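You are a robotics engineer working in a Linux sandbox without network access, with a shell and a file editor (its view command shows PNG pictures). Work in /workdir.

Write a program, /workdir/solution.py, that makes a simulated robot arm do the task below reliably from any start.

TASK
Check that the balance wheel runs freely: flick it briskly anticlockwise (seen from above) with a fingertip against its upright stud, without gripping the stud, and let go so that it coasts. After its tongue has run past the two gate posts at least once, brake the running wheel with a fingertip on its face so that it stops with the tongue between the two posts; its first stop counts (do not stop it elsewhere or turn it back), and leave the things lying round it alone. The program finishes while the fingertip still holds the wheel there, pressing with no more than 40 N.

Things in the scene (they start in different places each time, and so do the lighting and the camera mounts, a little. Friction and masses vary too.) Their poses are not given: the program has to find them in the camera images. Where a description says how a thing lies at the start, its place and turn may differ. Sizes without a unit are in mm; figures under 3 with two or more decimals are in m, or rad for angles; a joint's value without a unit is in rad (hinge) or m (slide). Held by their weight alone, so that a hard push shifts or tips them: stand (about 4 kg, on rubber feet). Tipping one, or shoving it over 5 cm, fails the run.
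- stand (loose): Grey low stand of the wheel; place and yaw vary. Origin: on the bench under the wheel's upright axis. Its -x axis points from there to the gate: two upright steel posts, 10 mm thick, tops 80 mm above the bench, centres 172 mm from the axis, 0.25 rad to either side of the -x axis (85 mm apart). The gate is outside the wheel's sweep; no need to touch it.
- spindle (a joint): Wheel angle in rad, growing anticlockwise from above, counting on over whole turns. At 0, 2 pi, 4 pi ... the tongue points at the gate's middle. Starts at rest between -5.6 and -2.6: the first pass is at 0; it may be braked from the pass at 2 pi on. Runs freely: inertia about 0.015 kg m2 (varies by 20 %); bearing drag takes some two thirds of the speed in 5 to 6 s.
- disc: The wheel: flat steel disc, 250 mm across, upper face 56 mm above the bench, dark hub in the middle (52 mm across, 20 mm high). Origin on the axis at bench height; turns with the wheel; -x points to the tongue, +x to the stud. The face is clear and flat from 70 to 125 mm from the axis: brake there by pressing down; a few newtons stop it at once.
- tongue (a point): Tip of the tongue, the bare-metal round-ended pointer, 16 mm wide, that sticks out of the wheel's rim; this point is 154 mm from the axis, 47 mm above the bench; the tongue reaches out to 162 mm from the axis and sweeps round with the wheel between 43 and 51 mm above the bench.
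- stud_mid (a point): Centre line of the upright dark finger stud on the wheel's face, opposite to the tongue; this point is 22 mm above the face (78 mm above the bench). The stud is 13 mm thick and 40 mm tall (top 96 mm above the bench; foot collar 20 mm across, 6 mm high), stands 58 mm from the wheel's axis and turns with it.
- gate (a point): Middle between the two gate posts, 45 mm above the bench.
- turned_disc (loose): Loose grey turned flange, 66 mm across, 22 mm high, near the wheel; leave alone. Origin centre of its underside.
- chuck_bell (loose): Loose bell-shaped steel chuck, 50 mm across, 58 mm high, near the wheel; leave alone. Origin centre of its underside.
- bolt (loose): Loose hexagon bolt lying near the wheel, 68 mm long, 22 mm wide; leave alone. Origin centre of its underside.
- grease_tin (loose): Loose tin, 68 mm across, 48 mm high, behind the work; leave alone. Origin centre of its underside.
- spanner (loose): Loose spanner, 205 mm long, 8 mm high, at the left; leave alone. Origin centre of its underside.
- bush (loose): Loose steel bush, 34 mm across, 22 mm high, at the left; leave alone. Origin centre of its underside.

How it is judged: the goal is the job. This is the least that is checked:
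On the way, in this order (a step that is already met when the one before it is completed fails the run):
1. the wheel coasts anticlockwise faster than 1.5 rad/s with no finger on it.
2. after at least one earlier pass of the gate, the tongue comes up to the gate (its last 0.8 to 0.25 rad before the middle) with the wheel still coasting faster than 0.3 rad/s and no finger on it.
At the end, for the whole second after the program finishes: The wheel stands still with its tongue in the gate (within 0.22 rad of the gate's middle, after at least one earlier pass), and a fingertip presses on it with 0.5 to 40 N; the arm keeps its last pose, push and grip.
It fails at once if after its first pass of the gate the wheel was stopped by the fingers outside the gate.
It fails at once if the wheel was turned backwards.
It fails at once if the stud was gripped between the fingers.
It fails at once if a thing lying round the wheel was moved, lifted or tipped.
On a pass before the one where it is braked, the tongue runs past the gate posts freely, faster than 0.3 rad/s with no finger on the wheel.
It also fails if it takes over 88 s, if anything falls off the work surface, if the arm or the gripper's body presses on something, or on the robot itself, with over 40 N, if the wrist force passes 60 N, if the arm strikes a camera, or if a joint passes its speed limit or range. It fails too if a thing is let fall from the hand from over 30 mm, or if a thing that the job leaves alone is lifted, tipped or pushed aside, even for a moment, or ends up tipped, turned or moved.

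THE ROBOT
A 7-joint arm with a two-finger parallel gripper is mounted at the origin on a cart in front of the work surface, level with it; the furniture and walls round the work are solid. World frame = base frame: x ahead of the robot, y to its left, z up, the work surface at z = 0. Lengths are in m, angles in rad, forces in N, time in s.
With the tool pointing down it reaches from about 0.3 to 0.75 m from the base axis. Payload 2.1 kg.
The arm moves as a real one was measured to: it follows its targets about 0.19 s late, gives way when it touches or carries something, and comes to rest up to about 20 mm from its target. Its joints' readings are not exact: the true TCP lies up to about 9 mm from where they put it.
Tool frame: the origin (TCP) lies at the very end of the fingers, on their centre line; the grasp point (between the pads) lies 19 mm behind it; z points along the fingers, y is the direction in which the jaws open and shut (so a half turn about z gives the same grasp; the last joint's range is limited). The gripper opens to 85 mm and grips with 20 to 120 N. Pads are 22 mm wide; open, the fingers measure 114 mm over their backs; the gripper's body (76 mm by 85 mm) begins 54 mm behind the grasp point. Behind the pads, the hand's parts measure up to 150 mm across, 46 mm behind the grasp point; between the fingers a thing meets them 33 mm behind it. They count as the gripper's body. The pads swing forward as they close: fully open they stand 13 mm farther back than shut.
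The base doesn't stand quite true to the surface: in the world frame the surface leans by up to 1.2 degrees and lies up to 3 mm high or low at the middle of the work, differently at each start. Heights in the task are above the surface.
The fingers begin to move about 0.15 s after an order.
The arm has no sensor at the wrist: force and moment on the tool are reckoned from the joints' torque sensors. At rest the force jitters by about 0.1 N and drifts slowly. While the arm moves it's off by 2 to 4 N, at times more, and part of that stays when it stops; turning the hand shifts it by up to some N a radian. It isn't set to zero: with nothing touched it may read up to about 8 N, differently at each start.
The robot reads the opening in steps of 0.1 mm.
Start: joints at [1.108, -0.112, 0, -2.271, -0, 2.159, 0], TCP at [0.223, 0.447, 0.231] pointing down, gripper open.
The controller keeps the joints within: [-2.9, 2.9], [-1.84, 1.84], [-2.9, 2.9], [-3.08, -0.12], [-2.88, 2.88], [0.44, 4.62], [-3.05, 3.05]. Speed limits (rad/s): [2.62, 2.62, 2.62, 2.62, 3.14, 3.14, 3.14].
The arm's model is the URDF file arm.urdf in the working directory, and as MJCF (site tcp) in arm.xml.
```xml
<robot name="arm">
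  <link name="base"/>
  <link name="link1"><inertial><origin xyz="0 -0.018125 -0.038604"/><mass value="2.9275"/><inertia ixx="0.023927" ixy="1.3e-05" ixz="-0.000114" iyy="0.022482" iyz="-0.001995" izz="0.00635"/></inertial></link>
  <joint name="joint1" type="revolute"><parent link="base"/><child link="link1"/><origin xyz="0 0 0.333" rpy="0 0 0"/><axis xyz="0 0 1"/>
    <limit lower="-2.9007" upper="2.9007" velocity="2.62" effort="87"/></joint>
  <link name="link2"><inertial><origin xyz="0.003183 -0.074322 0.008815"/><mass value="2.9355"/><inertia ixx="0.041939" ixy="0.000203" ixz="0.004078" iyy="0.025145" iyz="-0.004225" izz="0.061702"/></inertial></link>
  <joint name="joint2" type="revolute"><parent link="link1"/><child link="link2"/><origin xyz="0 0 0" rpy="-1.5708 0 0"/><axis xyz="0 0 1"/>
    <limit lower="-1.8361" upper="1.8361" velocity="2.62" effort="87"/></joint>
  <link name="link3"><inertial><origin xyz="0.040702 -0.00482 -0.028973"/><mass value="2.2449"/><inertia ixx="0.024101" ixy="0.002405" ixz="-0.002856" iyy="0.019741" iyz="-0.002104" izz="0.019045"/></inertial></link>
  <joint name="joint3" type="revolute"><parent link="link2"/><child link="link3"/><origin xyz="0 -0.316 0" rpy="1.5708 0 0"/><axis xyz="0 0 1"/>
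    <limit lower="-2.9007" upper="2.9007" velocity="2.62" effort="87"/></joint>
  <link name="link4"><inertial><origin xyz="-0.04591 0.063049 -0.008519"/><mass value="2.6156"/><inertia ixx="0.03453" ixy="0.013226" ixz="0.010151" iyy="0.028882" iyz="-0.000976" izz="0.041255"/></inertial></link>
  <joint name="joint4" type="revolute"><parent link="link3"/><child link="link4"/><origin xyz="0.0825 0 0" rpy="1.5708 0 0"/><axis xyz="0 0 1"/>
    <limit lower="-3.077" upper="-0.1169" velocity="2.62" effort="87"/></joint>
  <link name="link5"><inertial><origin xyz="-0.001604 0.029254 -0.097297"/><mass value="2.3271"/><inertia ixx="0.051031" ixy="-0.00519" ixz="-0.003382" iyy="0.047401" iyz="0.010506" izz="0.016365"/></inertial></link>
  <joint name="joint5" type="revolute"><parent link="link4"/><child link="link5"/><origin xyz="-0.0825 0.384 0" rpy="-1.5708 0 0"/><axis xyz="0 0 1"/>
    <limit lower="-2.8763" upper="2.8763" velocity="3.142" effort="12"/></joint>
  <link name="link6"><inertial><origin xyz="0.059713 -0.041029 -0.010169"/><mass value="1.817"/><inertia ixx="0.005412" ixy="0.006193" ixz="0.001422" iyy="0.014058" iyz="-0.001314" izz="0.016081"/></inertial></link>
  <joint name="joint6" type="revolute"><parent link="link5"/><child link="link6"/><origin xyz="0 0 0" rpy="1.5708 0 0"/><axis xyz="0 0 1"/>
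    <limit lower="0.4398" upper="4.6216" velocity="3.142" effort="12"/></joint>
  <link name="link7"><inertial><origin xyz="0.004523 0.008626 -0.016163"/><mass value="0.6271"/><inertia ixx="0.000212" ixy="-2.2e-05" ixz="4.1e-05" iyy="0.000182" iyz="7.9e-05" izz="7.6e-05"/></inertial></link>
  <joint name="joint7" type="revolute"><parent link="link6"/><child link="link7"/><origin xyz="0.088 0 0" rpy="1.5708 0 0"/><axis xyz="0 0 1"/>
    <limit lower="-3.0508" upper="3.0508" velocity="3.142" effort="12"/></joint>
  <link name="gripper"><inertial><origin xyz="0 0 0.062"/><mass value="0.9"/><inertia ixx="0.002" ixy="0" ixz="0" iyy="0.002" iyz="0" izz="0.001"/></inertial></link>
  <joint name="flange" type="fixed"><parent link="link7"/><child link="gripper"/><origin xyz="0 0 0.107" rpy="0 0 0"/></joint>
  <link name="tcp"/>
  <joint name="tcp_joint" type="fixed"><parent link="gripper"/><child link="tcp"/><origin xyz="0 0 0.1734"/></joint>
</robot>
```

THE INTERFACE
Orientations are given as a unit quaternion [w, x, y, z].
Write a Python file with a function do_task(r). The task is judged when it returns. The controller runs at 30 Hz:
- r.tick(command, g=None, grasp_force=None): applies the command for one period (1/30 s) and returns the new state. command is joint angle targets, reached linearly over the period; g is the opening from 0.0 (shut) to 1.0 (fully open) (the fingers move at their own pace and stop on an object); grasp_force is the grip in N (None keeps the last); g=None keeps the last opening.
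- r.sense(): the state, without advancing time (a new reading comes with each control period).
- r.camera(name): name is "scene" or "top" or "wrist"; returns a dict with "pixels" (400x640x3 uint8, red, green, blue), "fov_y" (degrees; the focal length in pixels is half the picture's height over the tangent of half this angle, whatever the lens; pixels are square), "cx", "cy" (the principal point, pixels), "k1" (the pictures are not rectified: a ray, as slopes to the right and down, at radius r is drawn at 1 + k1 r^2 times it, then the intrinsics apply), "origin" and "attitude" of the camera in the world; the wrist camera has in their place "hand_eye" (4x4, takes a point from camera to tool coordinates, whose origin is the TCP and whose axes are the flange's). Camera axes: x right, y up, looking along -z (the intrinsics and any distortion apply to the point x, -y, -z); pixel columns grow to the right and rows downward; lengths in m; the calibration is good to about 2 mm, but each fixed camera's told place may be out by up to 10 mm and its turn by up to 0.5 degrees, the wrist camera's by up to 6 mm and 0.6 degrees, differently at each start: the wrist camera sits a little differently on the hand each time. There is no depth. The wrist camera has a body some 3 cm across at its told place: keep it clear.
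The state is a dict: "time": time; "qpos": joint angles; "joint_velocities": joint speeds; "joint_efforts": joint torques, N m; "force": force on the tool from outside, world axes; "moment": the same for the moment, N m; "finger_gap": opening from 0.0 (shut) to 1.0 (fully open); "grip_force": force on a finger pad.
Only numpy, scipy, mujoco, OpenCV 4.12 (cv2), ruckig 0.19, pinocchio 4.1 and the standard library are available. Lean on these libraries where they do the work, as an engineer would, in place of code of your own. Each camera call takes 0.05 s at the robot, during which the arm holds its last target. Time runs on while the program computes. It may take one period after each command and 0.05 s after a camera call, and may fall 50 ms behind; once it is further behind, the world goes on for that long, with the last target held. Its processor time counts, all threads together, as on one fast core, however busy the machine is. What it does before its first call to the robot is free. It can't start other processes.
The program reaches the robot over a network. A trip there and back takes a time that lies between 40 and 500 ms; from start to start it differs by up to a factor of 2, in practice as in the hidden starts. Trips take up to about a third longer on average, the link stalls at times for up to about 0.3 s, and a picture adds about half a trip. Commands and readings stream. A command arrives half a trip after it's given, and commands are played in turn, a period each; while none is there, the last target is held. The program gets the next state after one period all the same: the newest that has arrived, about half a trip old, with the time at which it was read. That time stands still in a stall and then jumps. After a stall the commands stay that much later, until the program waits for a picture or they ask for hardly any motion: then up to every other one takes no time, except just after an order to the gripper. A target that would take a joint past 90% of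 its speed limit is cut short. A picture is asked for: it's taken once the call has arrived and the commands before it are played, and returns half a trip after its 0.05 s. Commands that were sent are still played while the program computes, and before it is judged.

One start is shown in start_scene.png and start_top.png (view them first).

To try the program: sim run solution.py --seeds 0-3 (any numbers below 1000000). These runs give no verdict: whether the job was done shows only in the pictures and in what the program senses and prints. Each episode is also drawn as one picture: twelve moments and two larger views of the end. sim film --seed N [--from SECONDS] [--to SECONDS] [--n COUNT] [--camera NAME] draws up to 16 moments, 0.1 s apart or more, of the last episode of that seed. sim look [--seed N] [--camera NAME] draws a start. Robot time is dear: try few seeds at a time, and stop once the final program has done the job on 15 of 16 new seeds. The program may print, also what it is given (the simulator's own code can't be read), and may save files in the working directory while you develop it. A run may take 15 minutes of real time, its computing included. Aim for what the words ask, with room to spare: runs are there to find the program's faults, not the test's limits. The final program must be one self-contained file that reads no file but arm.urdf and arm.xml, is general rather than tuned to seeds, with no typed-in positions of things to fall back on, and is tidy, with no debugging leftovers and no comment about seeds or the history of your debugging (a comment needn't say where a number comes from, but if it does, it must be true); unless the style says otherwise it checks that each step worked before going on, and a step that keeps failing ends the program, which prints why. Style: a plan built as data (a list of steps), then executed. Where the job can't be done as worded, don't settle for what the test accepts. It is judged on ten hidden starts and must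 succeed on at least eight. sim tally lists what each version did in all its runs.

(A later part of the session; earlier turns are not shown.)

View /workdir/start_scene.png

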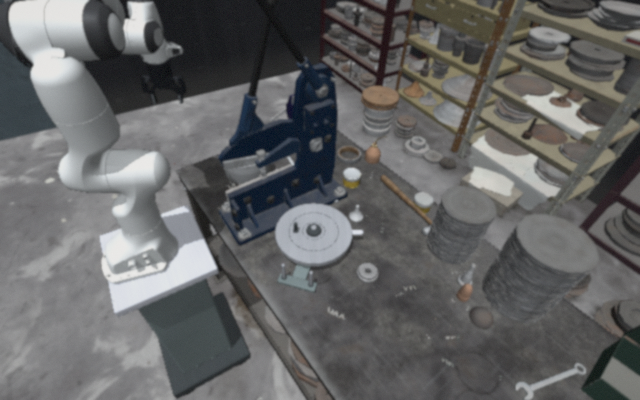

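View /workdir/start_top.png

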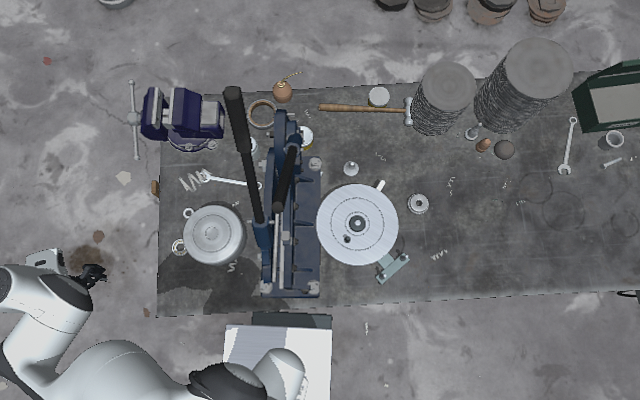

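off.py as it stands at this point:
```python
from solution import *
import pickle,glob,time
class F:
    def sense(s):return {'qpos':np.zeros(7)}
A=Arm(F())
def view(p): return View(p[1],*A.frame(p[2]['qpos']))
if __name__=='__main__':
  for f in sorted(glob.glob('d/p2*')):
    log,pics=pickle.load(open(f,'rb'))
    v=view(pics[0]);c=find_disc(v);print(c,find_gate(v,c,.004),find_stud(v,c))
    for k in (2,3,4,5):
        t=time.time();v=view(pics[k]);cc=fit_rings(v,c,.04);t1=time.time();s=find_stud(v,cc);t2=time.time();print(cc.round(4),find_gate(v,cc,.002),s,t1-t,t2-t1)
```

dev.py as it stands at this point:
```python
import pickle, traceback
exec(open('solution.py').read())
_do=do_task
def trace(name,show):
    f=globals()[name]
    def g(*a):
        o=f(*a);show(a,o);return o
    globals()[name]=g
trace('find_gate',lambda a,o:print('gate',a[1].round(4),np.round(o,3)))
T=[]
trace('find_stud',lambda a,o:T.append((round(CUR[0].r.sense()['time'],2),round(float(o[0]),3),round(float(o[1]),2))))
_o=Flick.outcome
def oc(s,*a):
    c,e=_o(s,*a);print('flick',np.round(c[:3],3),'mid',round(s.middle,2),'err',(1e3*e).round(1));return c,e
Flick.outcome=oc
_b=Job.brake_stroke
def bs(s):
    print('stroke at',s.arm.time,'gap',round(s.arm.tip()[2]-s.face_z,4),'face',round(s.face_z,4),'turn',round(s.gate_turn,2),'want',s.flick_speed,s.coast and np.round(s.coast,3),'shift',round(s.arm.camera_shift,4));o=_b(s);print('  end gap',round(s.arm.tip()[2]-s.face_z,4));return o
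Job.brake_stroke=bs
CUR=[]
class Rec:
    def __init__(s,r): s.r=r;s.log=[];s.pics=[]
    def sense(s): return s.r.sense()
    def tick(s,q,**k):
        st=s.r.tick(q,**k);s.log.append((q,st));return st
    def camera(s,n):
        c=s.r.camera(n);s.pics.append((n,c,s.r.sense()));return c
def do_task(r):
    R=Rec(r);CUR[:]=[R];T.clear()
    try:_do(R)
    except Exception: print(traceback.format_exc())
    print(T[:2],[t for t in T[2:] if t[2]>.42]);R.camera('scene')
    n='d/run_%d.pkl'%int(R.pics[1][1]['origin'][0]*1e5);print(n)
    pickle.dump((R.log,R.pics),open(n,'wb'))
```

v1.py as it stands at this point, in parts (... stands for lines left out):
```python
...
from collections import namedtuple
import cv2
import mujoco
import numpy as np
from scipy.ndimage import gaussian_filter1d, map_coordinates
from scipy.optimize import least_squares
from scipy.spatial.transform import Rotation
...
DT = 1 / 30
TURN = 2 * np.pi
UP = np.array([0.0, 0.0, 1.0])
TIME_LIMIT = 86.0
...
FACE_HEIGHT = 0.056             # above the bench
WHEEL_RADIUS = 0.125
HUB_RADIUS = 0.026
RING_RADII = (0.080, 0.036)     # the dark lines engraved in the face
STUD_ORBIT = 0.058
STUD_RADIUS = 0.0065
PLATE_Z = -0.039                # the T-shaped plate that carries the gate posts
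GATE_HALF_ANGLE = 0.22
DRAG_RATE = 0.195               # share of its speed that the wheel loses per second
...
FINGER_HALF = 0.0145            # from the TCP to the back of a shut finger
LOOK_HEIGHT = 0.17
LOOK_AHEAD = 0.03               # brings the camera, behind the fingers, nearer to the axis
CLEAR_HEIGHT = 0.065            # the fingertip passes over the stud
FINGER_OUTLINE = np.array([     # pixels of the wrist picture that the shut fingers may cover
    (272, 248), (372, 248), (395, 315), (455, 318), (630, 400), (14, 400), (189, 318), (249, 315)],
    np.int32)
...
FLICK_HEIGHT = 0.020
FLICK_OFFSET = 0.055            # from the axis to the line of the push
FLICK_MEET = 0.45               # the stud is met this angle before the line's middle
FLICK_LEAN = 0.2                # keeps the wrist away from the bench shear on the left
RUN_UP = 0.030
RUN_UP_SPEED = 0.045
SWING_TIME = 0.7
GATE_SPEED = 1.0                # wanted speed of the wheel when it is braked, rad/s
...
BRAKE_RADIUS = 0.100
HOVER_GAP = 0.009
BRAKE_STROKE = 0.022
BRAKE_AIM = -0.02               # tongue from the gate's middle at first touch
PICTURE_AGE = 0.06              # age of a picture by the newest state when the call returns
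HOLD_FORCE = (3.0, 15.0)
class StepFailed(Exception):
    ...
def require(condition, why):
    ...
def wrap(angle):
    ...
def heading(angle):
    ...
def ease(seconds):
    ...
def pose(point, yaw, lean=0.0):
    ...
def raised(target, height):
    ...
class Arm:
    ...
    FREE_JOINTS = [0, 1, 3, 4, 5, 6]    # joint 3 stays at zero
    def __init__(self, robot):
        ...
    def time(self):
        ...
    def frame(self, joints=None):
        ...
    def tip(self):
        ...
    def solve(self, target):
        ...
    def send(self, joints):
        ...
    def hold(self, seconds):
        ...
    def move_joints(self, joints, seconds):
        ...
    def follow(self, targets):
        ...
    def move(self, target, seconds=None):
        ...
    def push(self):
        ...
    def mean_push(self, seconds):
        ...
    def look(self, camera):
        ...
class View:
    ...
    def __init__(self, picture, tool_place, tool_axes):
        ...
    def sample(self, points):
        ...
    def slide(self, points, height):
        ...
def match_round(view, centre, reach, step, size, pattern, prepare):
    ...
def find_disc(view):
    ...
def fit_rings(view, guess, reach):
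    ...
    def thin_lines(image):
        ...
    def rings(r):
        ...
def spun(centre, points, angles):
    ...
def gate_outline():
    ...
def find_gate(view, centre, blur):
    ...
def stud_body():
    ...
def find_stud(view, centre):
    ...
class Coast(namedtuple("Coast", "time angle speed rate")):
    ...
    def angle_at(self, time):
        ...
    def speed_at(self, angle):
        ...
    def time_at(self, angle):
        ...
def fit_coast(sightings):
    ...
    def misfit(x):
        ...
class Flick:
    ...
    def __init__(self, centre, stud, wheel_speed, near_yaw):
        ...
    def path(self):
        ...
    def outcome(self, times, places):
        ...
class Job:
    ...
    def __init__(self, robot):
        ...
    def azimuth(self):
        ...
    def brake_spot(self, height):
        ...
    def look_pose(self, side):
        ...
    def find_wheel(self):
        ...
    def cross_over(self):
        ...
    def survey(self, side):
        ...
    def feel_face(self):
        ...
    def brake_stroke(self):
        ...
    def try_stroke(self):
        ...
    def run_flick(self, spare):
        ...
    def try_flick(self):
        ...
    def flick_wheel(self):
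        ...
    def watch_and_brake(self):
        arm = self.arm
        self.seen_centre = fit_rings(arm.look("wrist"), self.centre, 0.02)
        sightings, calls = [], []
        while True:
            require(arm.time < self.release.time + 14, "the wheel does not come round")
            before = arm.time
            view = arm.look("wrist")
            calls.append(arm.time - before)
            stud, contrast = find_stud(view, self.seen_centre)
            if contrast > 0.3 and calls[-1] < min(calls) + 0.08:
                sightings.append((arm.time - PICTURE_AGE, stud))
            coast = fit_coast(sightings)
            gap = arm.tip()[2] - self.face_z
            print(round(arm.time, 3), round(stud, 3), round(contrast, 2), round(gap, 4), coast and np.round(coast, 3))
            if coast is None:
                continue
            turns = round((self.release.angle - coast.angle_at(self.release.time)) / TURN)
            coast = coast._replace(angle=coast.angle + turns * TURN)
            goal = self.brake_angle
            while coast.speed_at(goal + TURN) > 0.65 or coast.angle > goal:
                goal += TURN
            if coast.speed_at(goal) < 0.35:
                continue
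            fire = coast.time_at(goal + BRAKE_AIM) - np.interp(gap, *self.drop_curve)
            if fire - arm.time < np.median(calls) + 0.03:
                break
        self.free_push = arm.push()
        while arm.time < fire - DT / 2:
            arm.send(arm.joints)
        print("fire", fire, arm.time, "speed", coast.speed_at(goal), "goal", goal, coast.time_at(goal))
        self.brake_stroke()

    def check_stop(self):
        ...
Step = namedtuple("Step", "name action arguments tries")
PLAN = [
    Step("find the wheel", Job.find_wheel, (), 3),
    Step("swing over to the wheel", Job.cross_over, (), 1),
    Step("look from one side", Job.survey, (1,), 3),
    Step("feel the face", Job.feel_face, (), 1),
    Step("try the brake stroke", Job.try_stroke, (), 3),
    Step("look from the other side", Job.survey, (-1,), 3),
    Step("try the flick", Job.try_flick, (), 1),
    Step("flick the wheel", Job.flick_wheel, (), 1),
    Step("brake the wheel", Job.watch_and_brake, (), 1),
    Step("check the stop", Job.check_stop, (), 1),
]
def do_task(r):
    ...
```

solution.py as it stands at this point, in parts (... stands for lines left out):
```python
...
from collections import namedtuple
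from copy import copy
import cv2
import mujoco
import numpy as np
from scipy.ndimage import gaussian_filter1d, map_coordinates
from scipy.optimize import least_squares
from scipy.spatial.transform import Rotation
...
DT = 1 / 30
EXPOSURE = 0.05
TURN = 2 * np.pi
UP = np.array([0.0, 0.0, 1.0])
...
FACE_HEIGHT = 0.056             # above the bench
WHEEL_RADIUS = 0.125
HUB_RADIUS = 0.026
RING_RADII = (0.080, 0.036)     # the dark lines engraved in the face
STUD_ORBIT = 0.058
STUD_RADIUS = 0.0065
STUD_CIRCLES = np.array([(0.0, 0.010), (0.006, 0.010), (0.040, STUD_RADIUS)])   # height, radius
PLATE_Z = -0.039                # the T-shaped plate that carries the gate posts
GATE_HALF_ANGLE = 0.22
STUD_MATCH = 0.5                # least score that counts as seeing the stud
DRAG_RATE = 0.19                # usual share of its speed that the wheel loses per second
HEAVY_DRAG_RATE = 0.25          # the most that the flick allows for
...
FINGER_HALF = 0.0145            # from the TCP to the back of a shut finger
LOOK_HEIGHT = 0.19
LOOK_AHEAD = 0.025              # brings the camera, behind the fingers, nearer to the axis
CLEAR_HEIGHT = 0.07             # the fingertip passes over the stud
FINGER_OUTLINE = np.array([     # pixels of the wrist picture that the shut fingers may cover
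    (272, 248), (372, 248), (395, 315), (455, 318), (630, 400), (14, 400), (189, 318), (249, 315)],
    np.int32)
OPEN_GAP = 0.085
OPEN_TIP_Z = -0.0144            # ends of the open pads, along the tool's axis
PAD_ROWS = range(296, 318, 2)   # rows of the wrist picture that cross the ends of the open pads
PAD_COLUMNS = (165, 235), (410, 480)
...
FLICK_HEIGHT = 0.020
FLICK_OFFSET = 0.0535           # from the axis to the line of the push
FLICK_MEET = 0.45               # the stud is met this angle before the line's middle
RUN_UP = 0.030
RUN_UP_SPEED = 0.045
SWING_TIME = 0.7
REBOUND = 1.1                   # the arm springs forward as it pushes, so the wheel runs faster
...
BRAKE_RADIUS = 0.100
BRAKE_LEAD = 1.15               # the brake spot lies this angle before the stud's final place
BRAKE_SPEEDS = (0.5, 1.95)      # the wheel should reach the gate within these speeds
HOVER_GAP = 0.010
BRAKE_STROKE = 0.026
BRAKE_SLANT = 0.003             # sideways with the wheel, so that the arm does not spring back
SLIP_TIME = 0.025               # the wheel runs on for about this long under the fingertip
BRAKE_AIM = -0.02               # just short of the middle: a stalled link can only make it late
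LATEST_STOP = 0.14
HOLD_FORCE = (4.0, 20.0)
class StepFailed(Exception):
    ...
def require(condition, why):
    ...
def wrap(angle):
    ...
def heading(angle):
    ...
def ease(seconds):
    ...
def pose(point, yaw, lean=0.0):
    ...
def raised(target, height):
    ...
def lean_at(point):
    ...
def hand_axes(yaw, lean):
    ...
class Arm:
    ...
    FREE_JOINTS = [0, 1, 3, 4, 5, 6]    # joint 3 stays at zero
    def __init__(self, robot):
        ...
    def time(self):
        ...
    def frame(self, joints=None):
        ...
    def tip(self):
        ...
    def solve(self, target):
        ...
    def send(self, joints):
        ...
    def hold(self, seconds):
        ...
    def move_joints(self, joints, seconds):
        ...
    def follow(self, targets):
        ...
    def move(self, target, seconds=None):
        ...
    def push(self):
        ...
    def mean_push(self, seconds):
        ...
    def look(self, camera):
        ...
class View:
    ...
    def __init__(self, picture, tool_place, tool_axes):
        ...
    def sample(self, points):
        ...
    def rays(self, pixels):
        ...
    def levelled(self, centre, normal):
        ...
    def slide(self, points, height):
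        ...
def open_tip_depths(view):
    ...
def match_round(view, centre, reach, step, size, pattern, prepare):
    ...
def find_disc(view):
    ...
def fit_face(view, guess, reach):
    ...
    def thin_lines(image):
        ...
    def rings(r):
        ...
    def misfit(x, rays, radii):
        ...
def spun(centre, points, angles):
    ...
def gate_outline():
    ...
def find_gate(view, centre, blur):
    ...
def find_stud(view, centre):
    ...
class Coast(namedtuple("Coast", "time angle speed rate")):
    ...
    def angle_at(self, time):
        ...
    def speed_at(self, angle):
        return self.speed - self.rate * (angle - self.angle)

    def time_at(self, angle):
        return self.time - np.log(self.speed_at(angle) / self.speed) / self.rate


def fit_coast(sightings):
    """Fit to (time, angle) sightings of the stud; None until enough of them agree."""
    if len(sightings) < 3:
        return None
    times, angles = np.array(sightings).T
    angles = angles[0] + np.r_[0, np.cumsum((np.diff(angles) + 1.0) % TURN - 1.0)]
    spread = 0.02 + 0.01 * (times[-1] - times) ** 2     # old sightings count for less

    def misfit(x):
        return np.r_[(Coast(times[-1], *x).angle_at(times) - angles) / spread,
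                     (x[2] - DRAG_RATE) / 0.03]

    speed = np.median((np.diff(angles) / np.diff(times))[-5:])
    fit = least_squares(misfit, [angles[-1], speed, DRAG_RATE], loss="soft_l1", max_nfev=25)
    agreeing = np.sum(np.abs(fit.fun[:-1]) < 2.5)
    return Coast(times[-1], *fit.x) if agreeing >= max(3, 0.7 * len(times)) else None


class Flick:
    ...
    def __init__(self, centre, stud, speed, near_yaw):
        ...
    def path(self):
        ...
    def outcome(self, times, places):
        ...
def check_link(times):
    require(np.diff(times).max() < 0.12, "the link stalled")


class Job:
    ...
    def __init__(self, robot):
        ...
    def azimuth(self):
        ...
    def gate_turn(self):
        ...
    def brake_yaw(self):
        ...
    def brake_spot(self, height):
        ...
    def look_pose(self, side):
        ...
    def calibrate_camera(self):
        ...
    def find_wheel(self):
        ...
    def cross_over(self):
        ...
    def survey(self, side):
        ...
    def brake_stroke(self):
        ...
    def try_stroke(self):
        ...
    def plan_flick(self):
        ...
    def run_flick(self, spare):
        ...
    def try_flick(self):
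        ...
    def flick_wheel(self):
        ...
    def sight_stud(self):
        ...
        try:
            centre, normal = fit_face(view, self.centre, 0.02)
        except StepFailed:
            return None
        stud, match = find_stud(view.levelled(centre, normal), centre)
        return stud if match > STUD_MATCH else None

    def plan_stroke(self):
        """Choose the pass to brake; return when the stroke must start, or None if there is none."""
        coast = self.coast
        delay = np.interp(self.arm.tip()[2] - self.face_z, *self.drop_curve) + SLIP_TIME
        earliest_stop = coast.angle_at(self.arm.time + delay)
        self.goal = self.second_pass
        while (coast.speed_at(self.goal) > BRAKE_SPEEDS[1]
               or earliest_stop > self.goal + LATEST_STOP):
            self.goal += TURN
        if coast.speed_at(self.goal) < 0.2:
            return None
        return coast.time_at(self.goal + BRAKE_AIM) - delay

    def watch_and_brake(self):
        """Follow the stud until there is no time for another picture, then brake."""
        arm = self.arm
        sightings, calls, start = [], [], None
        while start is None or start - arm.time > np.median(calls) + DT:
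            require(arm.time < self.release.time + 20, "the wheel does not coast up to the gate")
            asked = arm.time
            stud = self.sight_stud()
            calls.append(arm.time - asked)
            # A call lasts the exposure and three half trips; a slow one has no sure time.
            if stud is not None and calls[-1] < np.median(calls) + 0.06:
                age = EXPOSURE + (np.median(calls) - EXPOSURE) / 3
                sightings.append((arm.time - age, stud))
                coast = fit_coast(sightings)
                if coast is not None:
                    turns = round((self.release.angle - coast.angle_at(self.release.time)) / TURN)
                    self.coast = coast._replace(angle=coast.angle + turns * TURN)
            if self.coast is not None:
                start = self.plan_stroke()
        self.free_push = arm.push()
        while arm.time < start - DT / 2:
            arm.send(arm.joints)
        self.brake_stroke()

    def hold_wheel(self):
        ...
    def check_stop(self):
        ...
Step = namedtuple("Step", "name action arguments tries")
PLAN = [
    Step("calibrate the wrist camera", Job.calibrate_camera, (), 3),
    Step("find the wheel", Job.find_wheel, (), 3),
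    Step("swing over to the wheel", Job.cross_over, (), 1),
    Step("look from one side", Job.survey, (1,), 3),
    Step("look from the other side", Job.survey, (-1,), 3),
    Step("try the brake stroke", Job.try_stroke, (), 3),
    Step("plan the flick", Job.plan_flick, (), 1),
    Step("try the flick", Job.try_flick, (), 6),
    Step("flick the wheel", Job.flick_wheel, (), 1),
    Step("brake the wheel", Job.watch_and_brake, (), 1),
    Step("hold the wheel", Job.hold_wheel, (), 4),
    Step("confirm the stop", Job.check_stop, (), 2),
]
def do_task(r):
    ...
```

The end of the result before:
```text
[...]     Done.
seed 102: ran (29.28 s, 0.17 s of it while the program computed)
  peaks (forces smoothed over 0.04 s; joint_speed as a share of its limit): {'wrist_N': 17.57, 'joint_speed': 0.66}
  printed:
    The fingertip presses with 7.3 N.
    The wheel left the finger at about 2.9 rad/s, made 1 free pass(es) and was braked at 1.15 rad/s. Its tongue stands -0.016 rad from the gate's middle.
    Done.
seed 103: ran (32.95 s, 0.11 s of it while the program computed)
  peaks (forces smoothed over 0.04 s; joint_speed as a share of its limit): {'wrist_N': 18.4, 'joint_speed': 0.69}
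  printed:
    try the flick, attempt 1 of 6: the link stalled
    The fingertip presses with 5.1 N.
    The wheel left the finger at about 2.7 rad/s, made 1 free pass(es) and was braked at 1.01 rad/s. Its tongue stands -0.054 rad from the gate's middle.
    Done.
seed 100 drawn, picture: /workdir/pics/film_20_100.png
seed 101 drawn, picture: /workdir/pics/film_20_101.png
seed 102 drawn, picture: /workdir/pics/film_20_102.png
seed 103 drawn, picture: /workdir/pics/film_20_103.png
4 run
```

```bash
cd /workdir; sed -i "s/print('  end gap',/print('  curve',s.drop_curve and round(np.interp(.01,*s.drop_curve),3),(o[0][:14]).round(3),'end gap',/" dev.py; sim run dev.py --seeds 101
```

```text
seed 101: ran (32.72 s, 0.1 s of it while the program computed)
  peaks (forces smoothed over 0.04 s; joint_speed as a share of its limit): {'wrist_N': 18.27, 'joint_speed': 0.72}
  printed:
    gate [ 0.468 -0.324  0.056] [3.258 0.893]
    gate [ 0.4633 -0.3318  0.058 ] [3.264 0.716]
    gate [ 0.466  -0.3395  0.0566] [3.258 0.826]
    stroke at 13.225 gap 0.0357 face 0.0596 turn 0.74 want None None shift 0.0021
      curve None [13.258 13.292 13.325 13.358 13.392 13.425 13.458 13.492 13.525 13.558
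     13.592 13.625 13.658 13.692] end gap 0.0119
    flick [18.258  2.483  3.016] mid 2.13 err [ 2.6 -4.1 -8.3]
    try the flick, attempt 1 of 6: line 10 mm off, speed +10% off
    flick [21.658  2.373  2.721] mid 2.13 err [-0.2  0.2  0.3]
    flick [25.192  2.45   2.976] mid 2.13 err [-2.6  4.1 -0.9]
    stroke at 29.3917 gap 0.0116 face 0.0596 turn 0.74 want 2.7502826221924948 [29.203 11.788  1.612  0.189] shift 0.0021
      curve 0.356 [29.425 29.458 29.492 29.525 29.558 29.592 29.625 29.658 29.692 29.725
     29.758 29.792 29.825 29.858] end gap 0.0003
    The fingertip presses with 7.0 N.
    The wheel left the finger at about 3.4 rad/s, made 1 free pass(es) and was braked at 1.44 rad/s. Its tongue stands +0.003 rad from the gate's middle.
    Done.
    [(7.42, 1.685, 0.92), (10.82, 1.685, 1.0)] [(28.35, 3.846, 0.82), (28.52, 4.158, 0.93), (28.68, 4.452, 0.79), (28.84, 4.745, 0.77), (29.13, 5.031, 0.92), (29.29, 5.506, 0.9), (30.76, 0.121, 0.89), (31.23, 0.122, 0.89)]
    d/run_21743.pkl
seed 101 drawn, picture: /workdir/pics/film_21_101.png
1 run
```

```bash
cd /workdir; python3 - <<'E'
s=open('solution.py').read()
s=s.replace("""        self.free_push = arm.push()
        while arm.time < start - DT / 2:
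            arm.send(arm.joints)
        self.brake_stroke()
""","""        self.free_push = arm.push();W=[arm.time]
        while arm.time < start - DT / 2:
            arm.send(arm.joints);W.append(arm.time)
        o=self.brake_stroke()
        print(np.round(calls,3),np.round(sightings,3).tolist(),self.coast,start,W,o[0][:16],(o[1][:16,2]-self.face_z).round(4),self.release,np.interp(.01,*self.drop_curve))
""")
open('light.py','w').write(s)
E
sim run light.py --seeds 101; python3 -c "
import pickle,glob,numpy as np
for f in glob.glob('d/run*'):
    log,pics=pickle.load(open(f,'rb'));t=np.array([p[2]['time'] for p in pics]);d=np.diff(t);d=d[(t[1:]>20)&(d<.45)][:-1];T=np.diff([s['time'] for q,s in log]);print(f,np.median(d).round(3),d.min().round(3),np.sort(d)[-2:].round(3),'stalled ticks',(T<.005).sum())
"
```

View /workdir/pics/film_20_101.png

```text
seed 101: ran (32.52 s, 0.17 s of it while the program computed)
  peaks (forces smoothed over 0.04 s; joint_speed as a share of its limit): {'wrist_N': 18.38, 'joint_speed': 0.72}
  printed:
    try the flick, attempt 1 of 6: line 10 mm off, speed +10% off
    [0.167 0.158 0.175 0.158 0.167 0.167 0.167 0.158 0.167 0.125 0.325] [[28.361, 3.827], [28.519, 4.142], [28.686, 4.453], [28.811, 4.746]] Coast(time=np.float64(28.81113333333333), angle=np.float64(11.010732082248202), speed=np.float64(1.937484111492557), rate=np.float64(0.18807307581580882)) 29.344790049434216 [29.225, 29.2583, 29.2917, 29.325, 29.3583] [29.3917 29.425  29.4583 29.4917 29.525  29.5583 29.5917 29.625  29.6583
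     29.6917 29.725  29.7583 29.7917 29.825  29.8583 29.8917] [ 0.0116  0.0116  0.0116  0.0116  0.0116  0.0113  0.0105  0.0088  0.0061
      0.0029 -0.0003  0.0002  0.0004  0.0004  0.0004  0.0004] Coast(time=np.float64(25.2917), angle=np.float64(2.4493704272369814), speed=np.float64(2.9782042855705604), rate=0.19) 0.3556462569126115
    The fingertip presses with 7.0 N.
    The wheel left the finger at about 3.5 rad/s, made 1 free pass(es) and was braked at 1.62 rad/s. Its tongue stands -0.194 rad from the gate's middle.
    Done.
seed 101 drawn, picture: /workdir/pics/film_22_101.png
1 run
d/run_23347.pkl 0.158 0.15 [0.158 0.158] stalled ticks 0
d/run_22877.pkl 0.225 0.225 [0.225 0.233] stalled ticks 0
d/run_23033.pkl 0.175 0.175 [0.183 0.183] stalled ticks 0
d/run_22641.pkl 0.2 0.192 [0.2 0.2] stalled ticks 0
d/run_21486.pkl 0.167 0.158 [0.175 0.175] stalled ticks 7
d/run_28949.pkl 0.15 0.142 [0.15 0.15] stalled ticks 0
d/run_28592.pkl 0.15 0.142 [0.15 0.15] stalled ticks 0
d/run_24297.pkl 0.15 0.15 [0.158 0.158] stalled ticks 0
d/run_24090.pkl 0.142 0.142 [0.15  0.442] stalled ticks 0
d/run_26740.pkl 0.15 0.117 [0.192 0.45 ] stalled ticks 0
d/run_23872.pkl 0.208 0.208 [0.217 0.217] stalled ticks 4
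d/run_26908.pkl 0.192 0.167 [0.2   0.342] stalled ticks 6
d/run_21743.pkl 0.167 0.158 [0.167 0.292] stalled ticks 4
```

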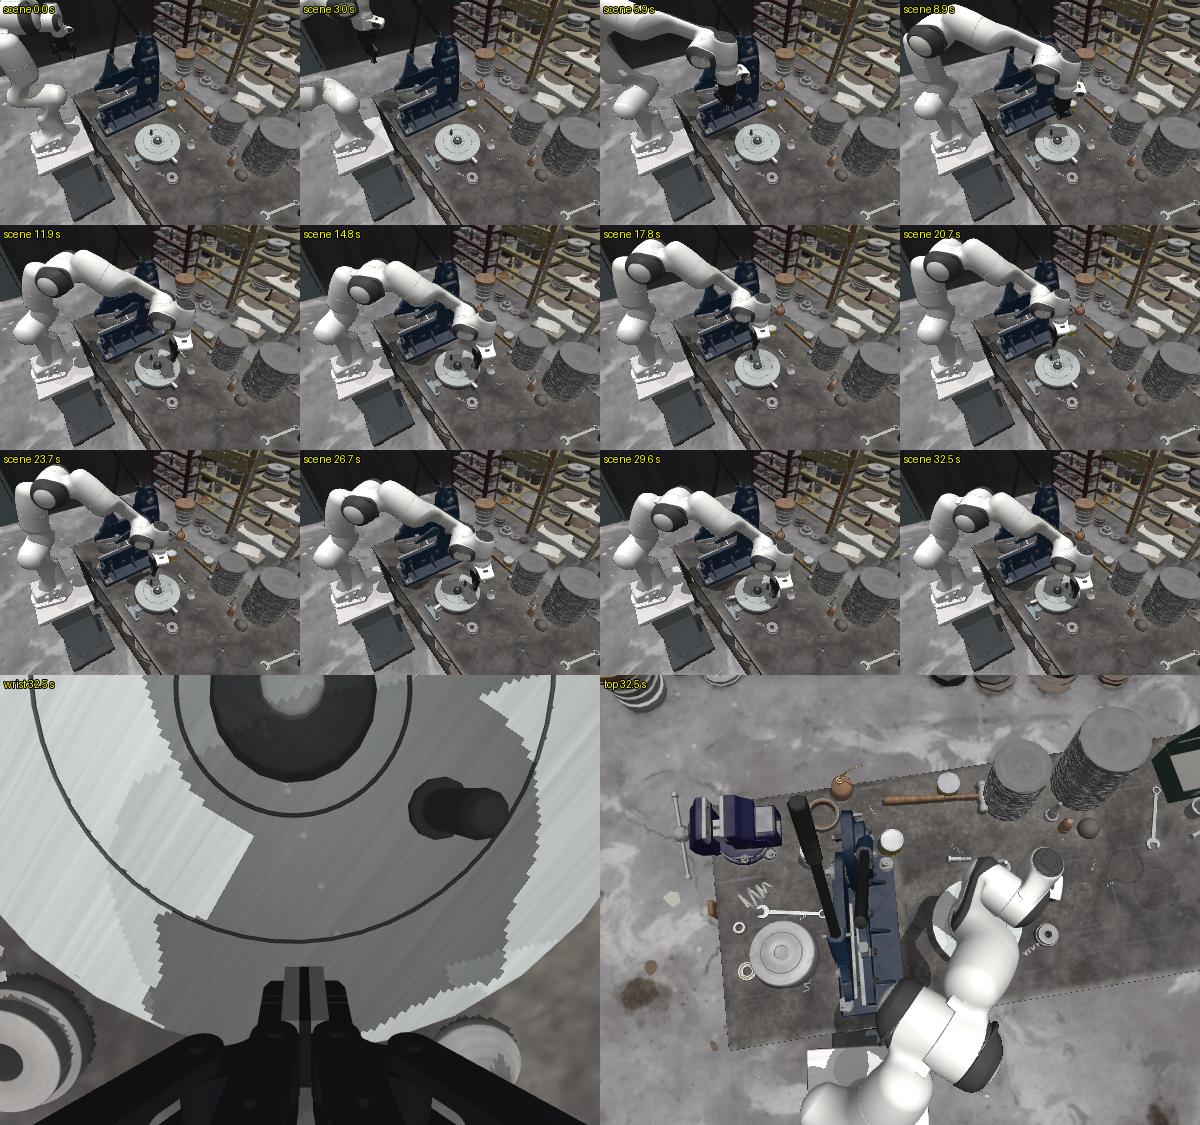

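```bash
cd /workdir; python3 - <<'E'
s=open('solution.py').read()
def cut(a,b,new):
    global s
    i=s.index(a);j=s.index(b,i) if b else len(s);s=s[:i]+new+s[j:]
def rep(a,b):
    global s
    assert a in s,a
    s=s.replace(a,b)
rep("def fit_coast(sightings):",'''def date_sightings(calls):
    """Turn (asked, returned, stud) camera calls into (time, stud); also give a call's usual length.

    A call lasts the exposure and three half trips. A stalled link makes it look short, when the
    clock stood still at its end, or long, when there is no telling when the picture was taken.
    """
    usual = np.median([returned - asked for asked, returned, _ in calls])
    age = EXPOSURE + (usual - EXPOSURE) / 3
    sightings = [(max(returned, asked + usual) - age, stud) for asked, returned, stud in calls
                 if stud is not None and returned - asked < 1.15 * usual]
    return sightings, usual


def fit_coast(sightings):''')
rep("np.diff(times).max() < 0.12","np.diff(times).max() < 0.08")
rep("def plan_stroke(self):","def plan_stroke(self, now):")
rep("coast.angle_at(self.arm.time + delay)","coast.angle_at(now + delay)")
cut("        sightings, calls, start = [], [], None","        self.brake_stroke()\n\n    def hold_wheel",'''        calls = []
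        while True:
            require(arm.time < self.release.time + 20, "the wheel does not coast up to the gate")
            asked = arm.time
            stud = self.sight_stud()
            calls.append((asked, arm.time, stud))
            sightings, usual = date_sightings(calls)
            now = max(arm.time, asked + usual)
            coast = fit_coast(sightings)
            if coast is None:
                continue
            turns = round((self.release.angle - coast.angle_at(self.release.time)) / TURN)
            self.coast = coast._replace(angle=coast.angle + turns * TURN)
            start = self.plan_stroke(now)
            if start is not None and start - now < usual + DT:
                break
        self.free_push = arm.push()
        arm.hold(start - now)
''')
open('solution.py','w').write(s)
E
awk 'length>100' solution.py; python3 - <<'E'
import sys;sys.path.insert(0,'/workdir')
from solution import *
t=27.283+np.r_[0,np.cumsum([0.167,0.158,0.175,0.158,0.167,0.167,0.167,0.158,0.167,0.125,0.325])]+ (28.45-27.283-1.159)
st=[None]*6+[3.827,4.142,4.453,4.746,5.3]
s,u=date_sightings(list(zip(t[:-1],t[1:],st)));c=fit_coast(s);print(s,c,c.speed_at(0.118+2*TURN-(0 if c.angle>7 else TURN)))
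E
sim run solution.py --seeds 101
```

```text
[(np.float64(28.361), 3.827), (np.float64(28.528), 4.142), (np.float64(28.686000000000003), 4.453), (np.float64(28.853), 4.746)] Coast(time=np.float64(28.853), angle=np.float64(4.748883803328802), speed=np.float64(1.7906489500278708), rate=np.float64(0.1901627191722408)) 1.4764428031632228
seed 101: ran (32.65 s, 0.17 s of it while the program computed)
  peaks (forces smoothed over 0.04 s; joint_speed as a share of its limit): {'wrist_N': 18.4, 'joint_speed': 0.72}
  printed:
    try the flick, attempt 1 of 6: line 10 mm off, speed +10% off
    The fingertip presses with 7.7 N.
    The wheel left the finger at about 3.4 rad/s, made 1 free pass(es) and was braked at 1.44 rad/s. Its tongue stands -0.008 rad from the gate's middle.
    Done.
seed 101 drawn, picture: /workdir/pics/film_23_101.png
1 run
```

```bash
cd /workdir; sim run solution.py --seeds 200-207
```

```text
seed 200: ran (32.59 s, 0.15 s of it while the program computed)
  peaks (forces smoothed over 0.04 s; joint_speed as a share of its limit): {'wrist_N': 15.74, 'joint_speed': 0.65}
  printed:
    try the flick, attempt 1 of 6: line 11 mm off, speed +5% off
    The fingertip presses with 6.7 N.
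    The wheel left the finger at about 3.0 rad/s, made 1 free pass(es) and was braked at 1.22 rad/s. Its tongue stands +0.021 rad from the gate's middle.
    Done.
seed 201: ran (29.56 s, 0.17 s of it while the program computed)
  peaks (forces smoothed over 0.04 s; joint_speed as a share of its limit): {'wrist_N': 18.61, 'joint_speed': 0.7}
  printed:
    The fingertip presses with 7.8 N.
    The wheel left the finger at about 3.0 rad/s, made 1 free pass(es) and was braked at 1.27 rad/s. Its tongue stands -0.010 rad from the gate's middle.
    Done.
seed 202: ran (33.57 s, 0.17 s of it while the program computed)
  peaks (forces smoothed over 0.04 s; joint_speed as a share of its limit): {'wrist_N': 16.88, 'joint_speed': 0.69}
  printed:
    try the flick, attempt 1 of 6: line 10 mm off, speed +7% off
    The fingertip presses with 5.8 N.
    The wheel left the finger at about 3.2 rad/s, made 1 free pass(es) and was braked at 1.20 rad/s. Its tongue stands -0.016 rad from the gate's middle.
    Done.
seed 203: ran (32.71 s, 0.05 s of it while the program computed)
  peaks (forces smoothed over 0.04 s; joint_speed as a share of its limit): {'wrist_N': 17.44, 'joint_speed': 0.69}
  printed:
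    try the flick, attempt 1 of 6: line 10 mm off, speed +11% off
    The fingertip presses with 7.4 N.
    The wheel left the finger at about 3.3 rad/s, made 1 free pass(es) and was braked at 1.41 rad/s. Its tongue stands -0.005 rad from the gate's middle.
    Done.
seed 204: ran (33.72 s, 0.17 s of it while the program computed)
  peaks (forces smoothed over 0.04 s; joint_speed as a share of its limit): {'wrist_N': 17.51, 'joint_speed': 0.68}
  printed:
    try the flick, attempt 1 of 6: line 10 mm off, speed -4% off
    The fingertip presses with 6.6 N.
    The wheel left the finger at about 3.3 rad/s, made 1 free pass(es) and was braked at 1.14 rad/s. Its tongue stands -0.026 rad from the gate's middle.
    Done.
seed 205: ran (33.55 s, 0.11 s of it while the program computed)
  peaks (forces smoothed over 0.04 s; joint_speed as a share of its limit): {'wrist_N': 14.41, 'joint_speed': 0.74}
  printed:
    try the flick, attempt 1 of 6: line 10 mm off, speed +2% off
    The fingertip presses with 5.3 N.
    The wheel left the finger at about 2.9 rad/s, made 1 free pass(es) and was braked at 1.02 rad/s. Its tongue stands -0.005 rad from the gate's middle.
    Done.
seed 206: ran (29.92 s, 0.12 s of it while the program computed)
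  peaks (forces smoothed over 0.04 s; joint_speed as a share of its limit): {'wrist_N': 18.15, 'joint_speed': 0.71}
  printed:
    The fingertip presses with 7.6 N.
    The wheel left the finger at about 2.5 rad/s, made 1 free pass(es) and was braked at 0.87 rad/s. Its tongue stands -0.044 rad from the gate's middle.
    Done.
seed 207: ran (29.89 s, 0.16 s of it while the program computed)
  peaks (forces smoothed over 0.04 s; joint_speed as a share of its limit): {'wrist_N': 18.48, 'joint_speed': 0.72}
  printed:
    The fingertip presses with 8.3 N.
    The wheel left the finger at about 2.7 rad/s, made 1 free pass(es) and was braked at 1.11 rad/s. Its tongue stands -0.046 rad from the gate's middle.
    Done.
seed 200 drawn, picture: /workdir/pics/film_31_200.png
seed 201 drawn, picture: /workdir/pics/film_31_201.png
seed 202 drawn, picture: /workdir/pics/film_31_202.png
seed 203 drawn, picture: /workdir/pics/film_31_203.png
seed 204 drawn, picture: /workdir/pics/film_31_204.png
seed 205 drawn, picture: /workdir/pics/film_31_205.png
seed 206 drawn, picture: /workdir/pics/film_31_206.png
seed 207 drawn, picture: /workdir/pics/film_31_207.png
8 run
```

```bash
cd /workdir; sim run solution.py --seeds 208-215; python3 -c "
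import cv2,glob,numpy as np
o=[]
for s in range(200,216):
    im=cv2.imread(glob.glob(f'pics/film_*_{s}.png')[0]);a=im[90:195,105:225];b=im[540:645,1005:1125]
    o.append(cv2.resize(np.hstack([a,b]),None,fx=2.1,fy=2.1,interpolation=cv2.INTER_CUBIC))
cv2.imwrite('m.png',(255*(np.vstack([np.hstack(o[4*k:4*k+4]) for k in range(4)])/255)**.7).astype('uint8'))"
```

View /workdir/m.png

```text
seed 208: ran (32.33 s, 0.16 s of it while the program computed)
  peaks (forces smoothed over 0.04 s; joint_speed as a share of its limit): {'wrist_N': 16.4, 'joint_speed': 0.66}
  printed:
    try the flick, attempt 1 of 6: line 7 mm off, speed -4% off
    The fingertip presses with 5.7 N.
    The wheel left the finger at about 2.9 rad/s, made 1 free pass(es) and was braked at 1.25 rad/s. Its tongue stands +0.018 rad from the gate's middle.
    Done.
seed 209: ran (32.92 s, 0.06 s of it while the program computed)
  peaks (forces smoothed over 0.04 s; joint_speed as a share of its limit): {'wrist_N': 15.2, 'joint_speed': 0.73}
  printed:
    try the flick, attempt 1 of 6: line 10 mm off, speed -5% off
    The fingertip presses with 5.6 N.
    The wheel left the finger at about 3.6 rad/s, made 1 free pass(es) and was braked at 1.53 rad/s. Its tongue stands +0.025 rad from the gate's middle.
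    Done.
seed 210: ran (33.34 s)
  peaks (forces smoothed over 0.04 s; joint_speed as a share of its limit): {'wrist_N': 18.63, 'joint_speed': 0.72}
  printed:
    try the flick, attempt 1 of 6: line 10 mm off, speed +3% off
    The fingertip presses with 6.9 N.
    The wheel left the finger at about 3.5 rad/s, made 1 free pass(es) and was braked at 1.40 rad/s. Its tongue stands -0.049 rad from the gate's middle.
    Done.
seed 211: ran (32.55 s, 0.17 s of it while the program computed)
  peaks (forces smoothed over 0.04 s; joint_speed as a share of its limit): {'wrist_N': 16.43, 'joint_speed': 0.74}
  printed:
    try the flick, attempt 1 of 6: line 9 mm off, speed +6% off
    The fingertip presses with 8.5 N.
    The wheel left the finger at about 3.4 rad/s, made 1 free pass(es) and was braked at 1.53 rad/s. Its tongue stands +0.011 rad from the gate's middle.
    Done.
seed 212: ran (33.84 s, 0.18 s of it while the program computed)
  peaks (forces smoothed over 0.04 s; joint_speed as a share of its limit): {'wrist_N': 18.34, 'joint_speed': 0.69}
  printed:
    try the flick, attempt 1 of 6: line 10 mm off, speed +8% off
    The fingertip presses with 7.9 N.
    The wheel left the finger at about 3.0 rad/s, made 1 free pass(es) and was braked at 1.02 rad/s. Its tongue stands -0.051 rad from the gate's middle.
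    Done.
seed 213: ran (32.99 s, 0.23 s of it while the program computed)
  peaks (forces smoothed over 0.04 s; joint_speed as a share of its limit): {'wrist_N': 18.05, 'joint_speed': 0.69}
  printed:
    try the flick, attempt 1 of 6: line 6 mm off, speed +8% off
    The fingertip presses with 6.1 N.
    The wheel left the finger at about 3.3 rad/s, made 1 free pass(es) and was braked at 1.36 rad/s. Its tongue stands +0.009 rad from the gate's middle.
    Done.
seed 214: ran (33.11 s)
  peaks (forces smoothed over 0.04 s; joint_speed as a share of its limit): {'wrist_N': 17.79, 'joint_speed': 0.73}
  printed:
    try the flick, attempt 1 of 6: line 5 mm off, speed +9% off
    The fingertip presses with 4.7 N.
    The wheel left the finger at about 3.1 rad/s, made 1 free pass(es) and was braked at 1.25 rad/s. Its tongue stands +0.025 rad from the gate's middle.
    Done.
seed 215: ran (34.12 s, 0.05 s of it while the program computed)
  peaks (forces smoothed over 0.04 s; joint_speed as a share of its limit): {'wrist_N': 17.78, 'joint_speed': 0.7}
  printed:
    try the flick, attempt 1 of 6: line 5 mm off, speed +8% off
    The fingertip presses with 5.1 N.
    The wheel left the finger at about 2.6 rad/s, made 1 free pass(es) and was braked at 0.79 rad/s. Its tongue stands -0.030 rad from the gate's middle.
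    Done.
seed 208 drawn, picture: /workdir/pics/film_39_208.png
seed 209 drawn, picture: /workdir/pics/film_39_209.png
seed 210 drawn, picture: /workdir/pics/film_39_210.png
seed 211 drawn, picture: /workdir/pics/film_39_211.png
seed 212 drawn, picture: /workdir/pics/film_39_212.png
seed 213 drawn, picture: /workdir/pics/film_39_213.png
seed 214 drawn, picture: /workdir/pics/film_39_214.png
seed 215 drawn, picture: /workdir/pics/film_39_215.png
8 run
```

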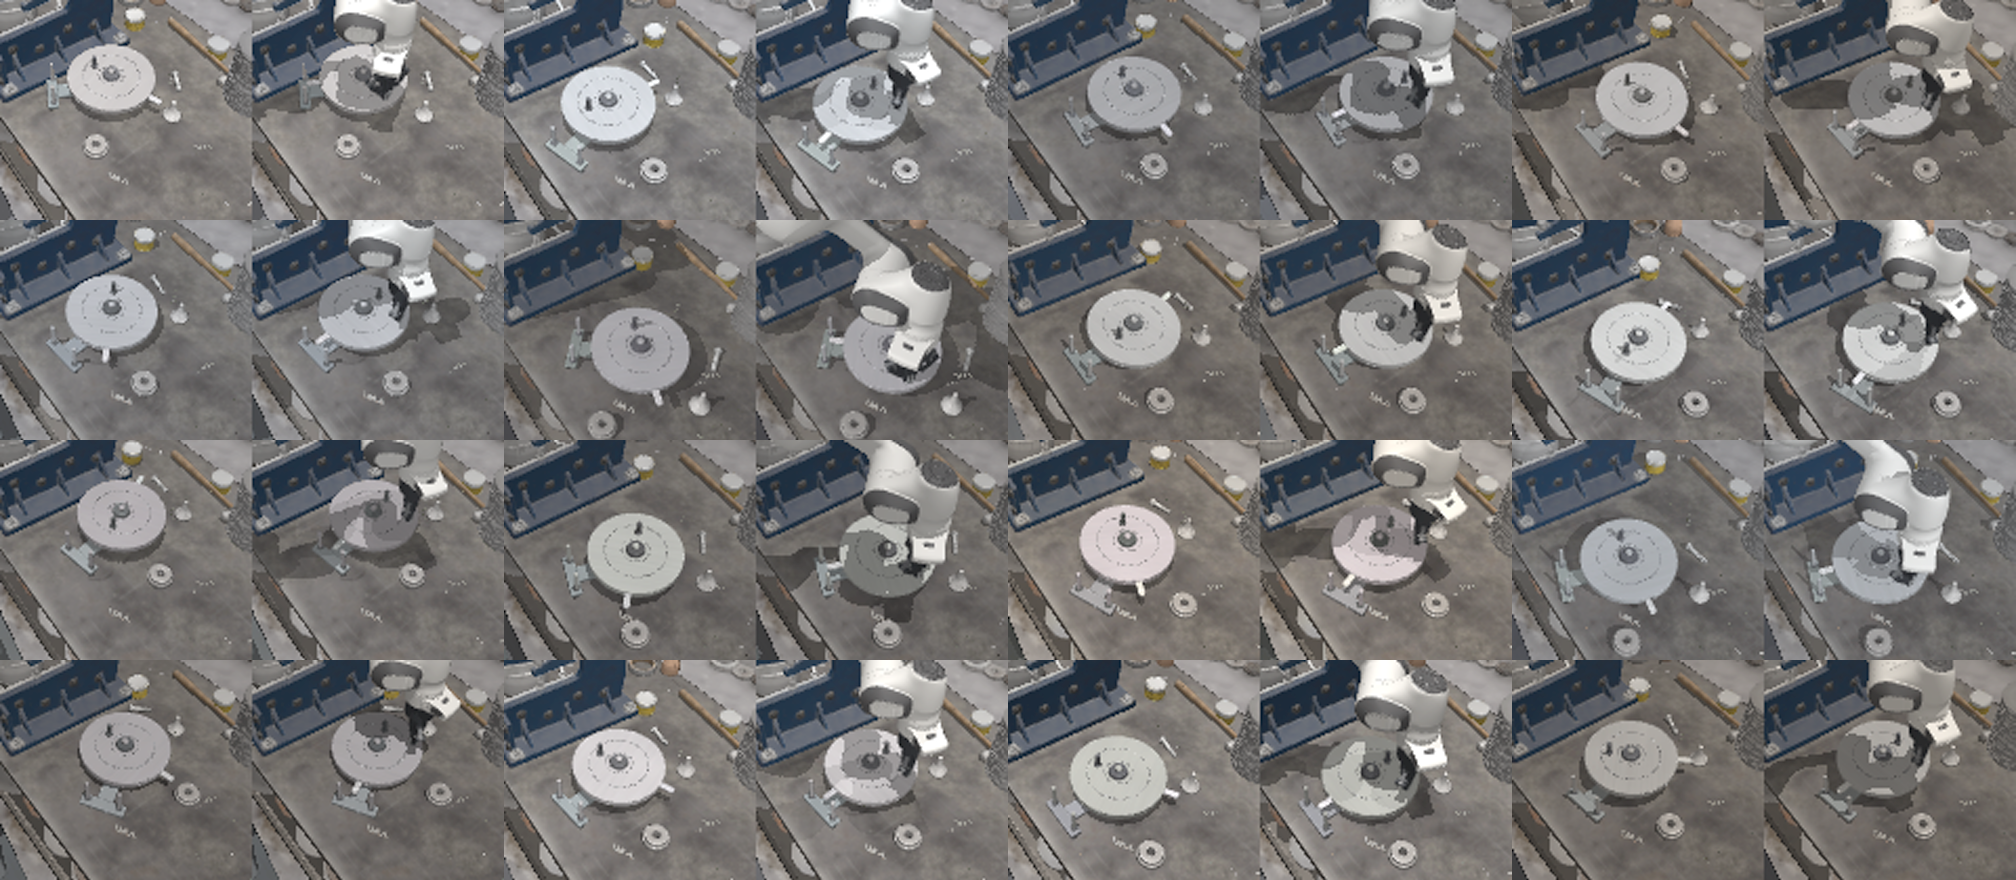

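```bash
cd /workdir; sim film --seed 210 --from 24.6 --to 30.6 --n 16 --camera scene; cat > sb.py <<'E'
from off import *
for f in ['24297','21486','23347','23872','22641','24090','21743']:
    log,pics=pickle.load(open(f'd/run_{f}.pkl','rb'));c,n=fit_face(view(pics[-2]),find_disc(view(pics[1])),.06)
    P=np.array([A.frame(s['qpos'])[0] for q,s in log[-70:]]);P=P[np.argmax(P[:,2]<P[-1,2]+.0004):]-c;a=np.unwrap(np.arctan2(P[:,1],P[:,0]));print(f,'max back',(np.maximum.accumulate(a)-a).max().round(4))
E
python3 sb.py; sim tally; mkdir -p dev; mv *.py d m*.png dev/; mv dev/solution.py .; rm -rf __pycache__; ls
```

```text
picture: /workdir/pics/part_3_210.png
24297 max back 0.0001
21486 max back 0.0001
23347 max back 0.0001
23872 max back 0.0004
22641 max back 0.0001
24090 max back 0.0001
21743 max back 0.0014
version 1, probe.py: 2 runs, on seeds 1-2; peak wrist force 0 N, highest fall 0 mm, largest shift of a thing to be left alone 0 mm
version 2, probe2.py: 2 runs, on seeds 0-1; peak wrist force 1 N, highest fall 0 mm, largest shift of a thing to be left alone 0 mm
version 3, dev.py: 2 runs, on seeds 0-1; peak wrist force 16 N, highest fall 0 mm, largest shift of a thing to be left alone 0 mm
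version 4, dev.py: 4 runs, on seeds 11,14,21,25; peak wrist force 16 N, highest fall 0 mm, largest shift of a thing to be left alone 0 mm
version 5, dev.py: 4 runs, on seeds 15,18-19,23; peak wrist force 15 N, highest fall 0 mm, largest shift of a thing to be left alone 0 mm
version 6, devfast.py: 1 runs, on seeds 12; peak wrist force 16 N, highest fall 0 mm, largest shift of a thing to be left alone 0 mm
version 7, devfast.py: 1 runs, on seeds 16; peak wrist force 18 N, highest fall 0 mm, largest shift of a thing to be left alone 0 mm
version 8, solution.py: 4 runs, on seeds 100-103; peak wrist force 18 N, highest fall 0 mm, largest shift of a thing to be left alone 0 mm
version 9, dev.py: 1 runs, on seeds 101; peak wrist force 18 N, highest fall 0 mm, largest shift of a thing to be left alone 0 mm
version 10, light.py: 1 runs, on seeds 101; peak wrist force 18 N, highest fall 0 mm, largest shift of a thing to be left alone 0 mm
version 11, solution.py as it stands: 17 runs, on seeds 101,200-215; peak wrist force 19 N, highest fall 0 mm, largest shift of a thing to be left alone 0 mm
arm.urdf
arm.xml
dev
pics
solution.py
start_scene.png
start_top.png
```

View /workdir/pics/part_3_210.png

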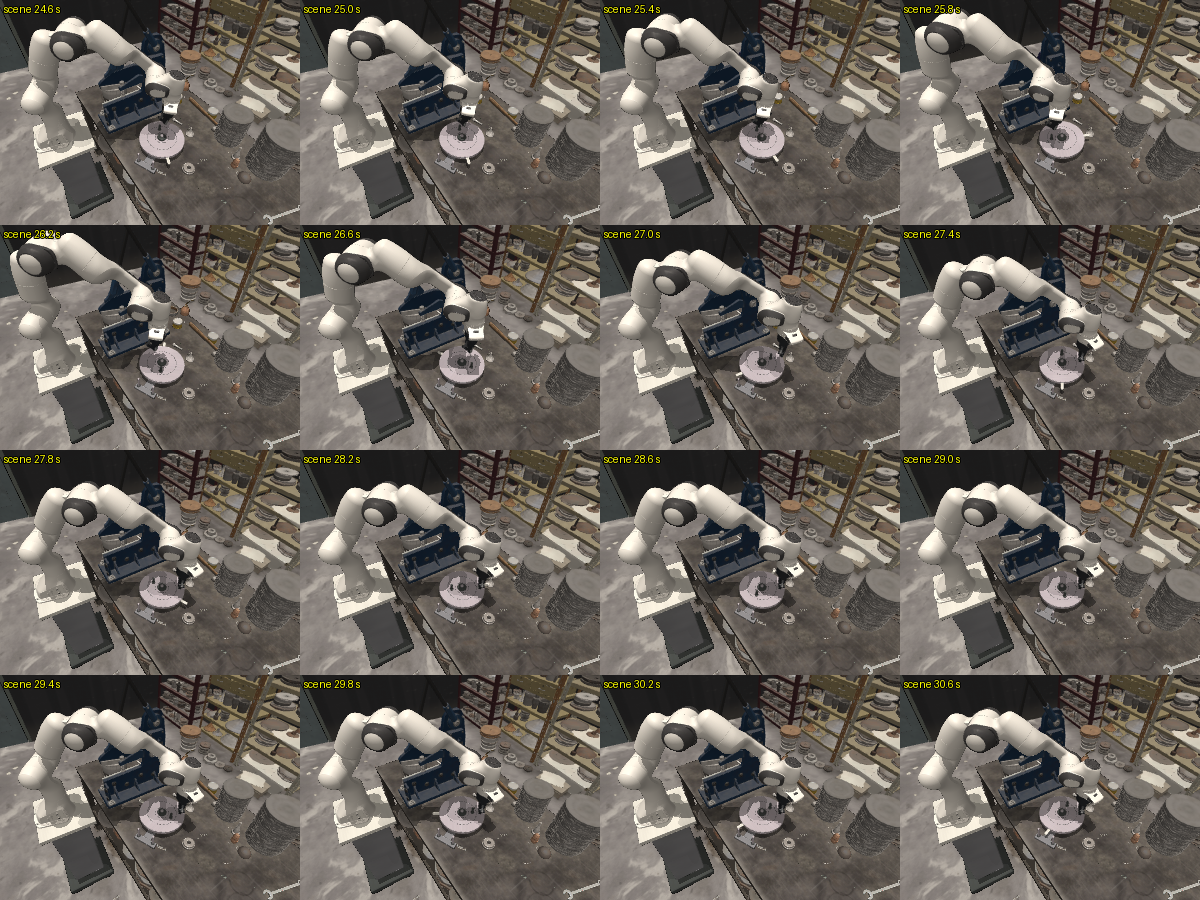

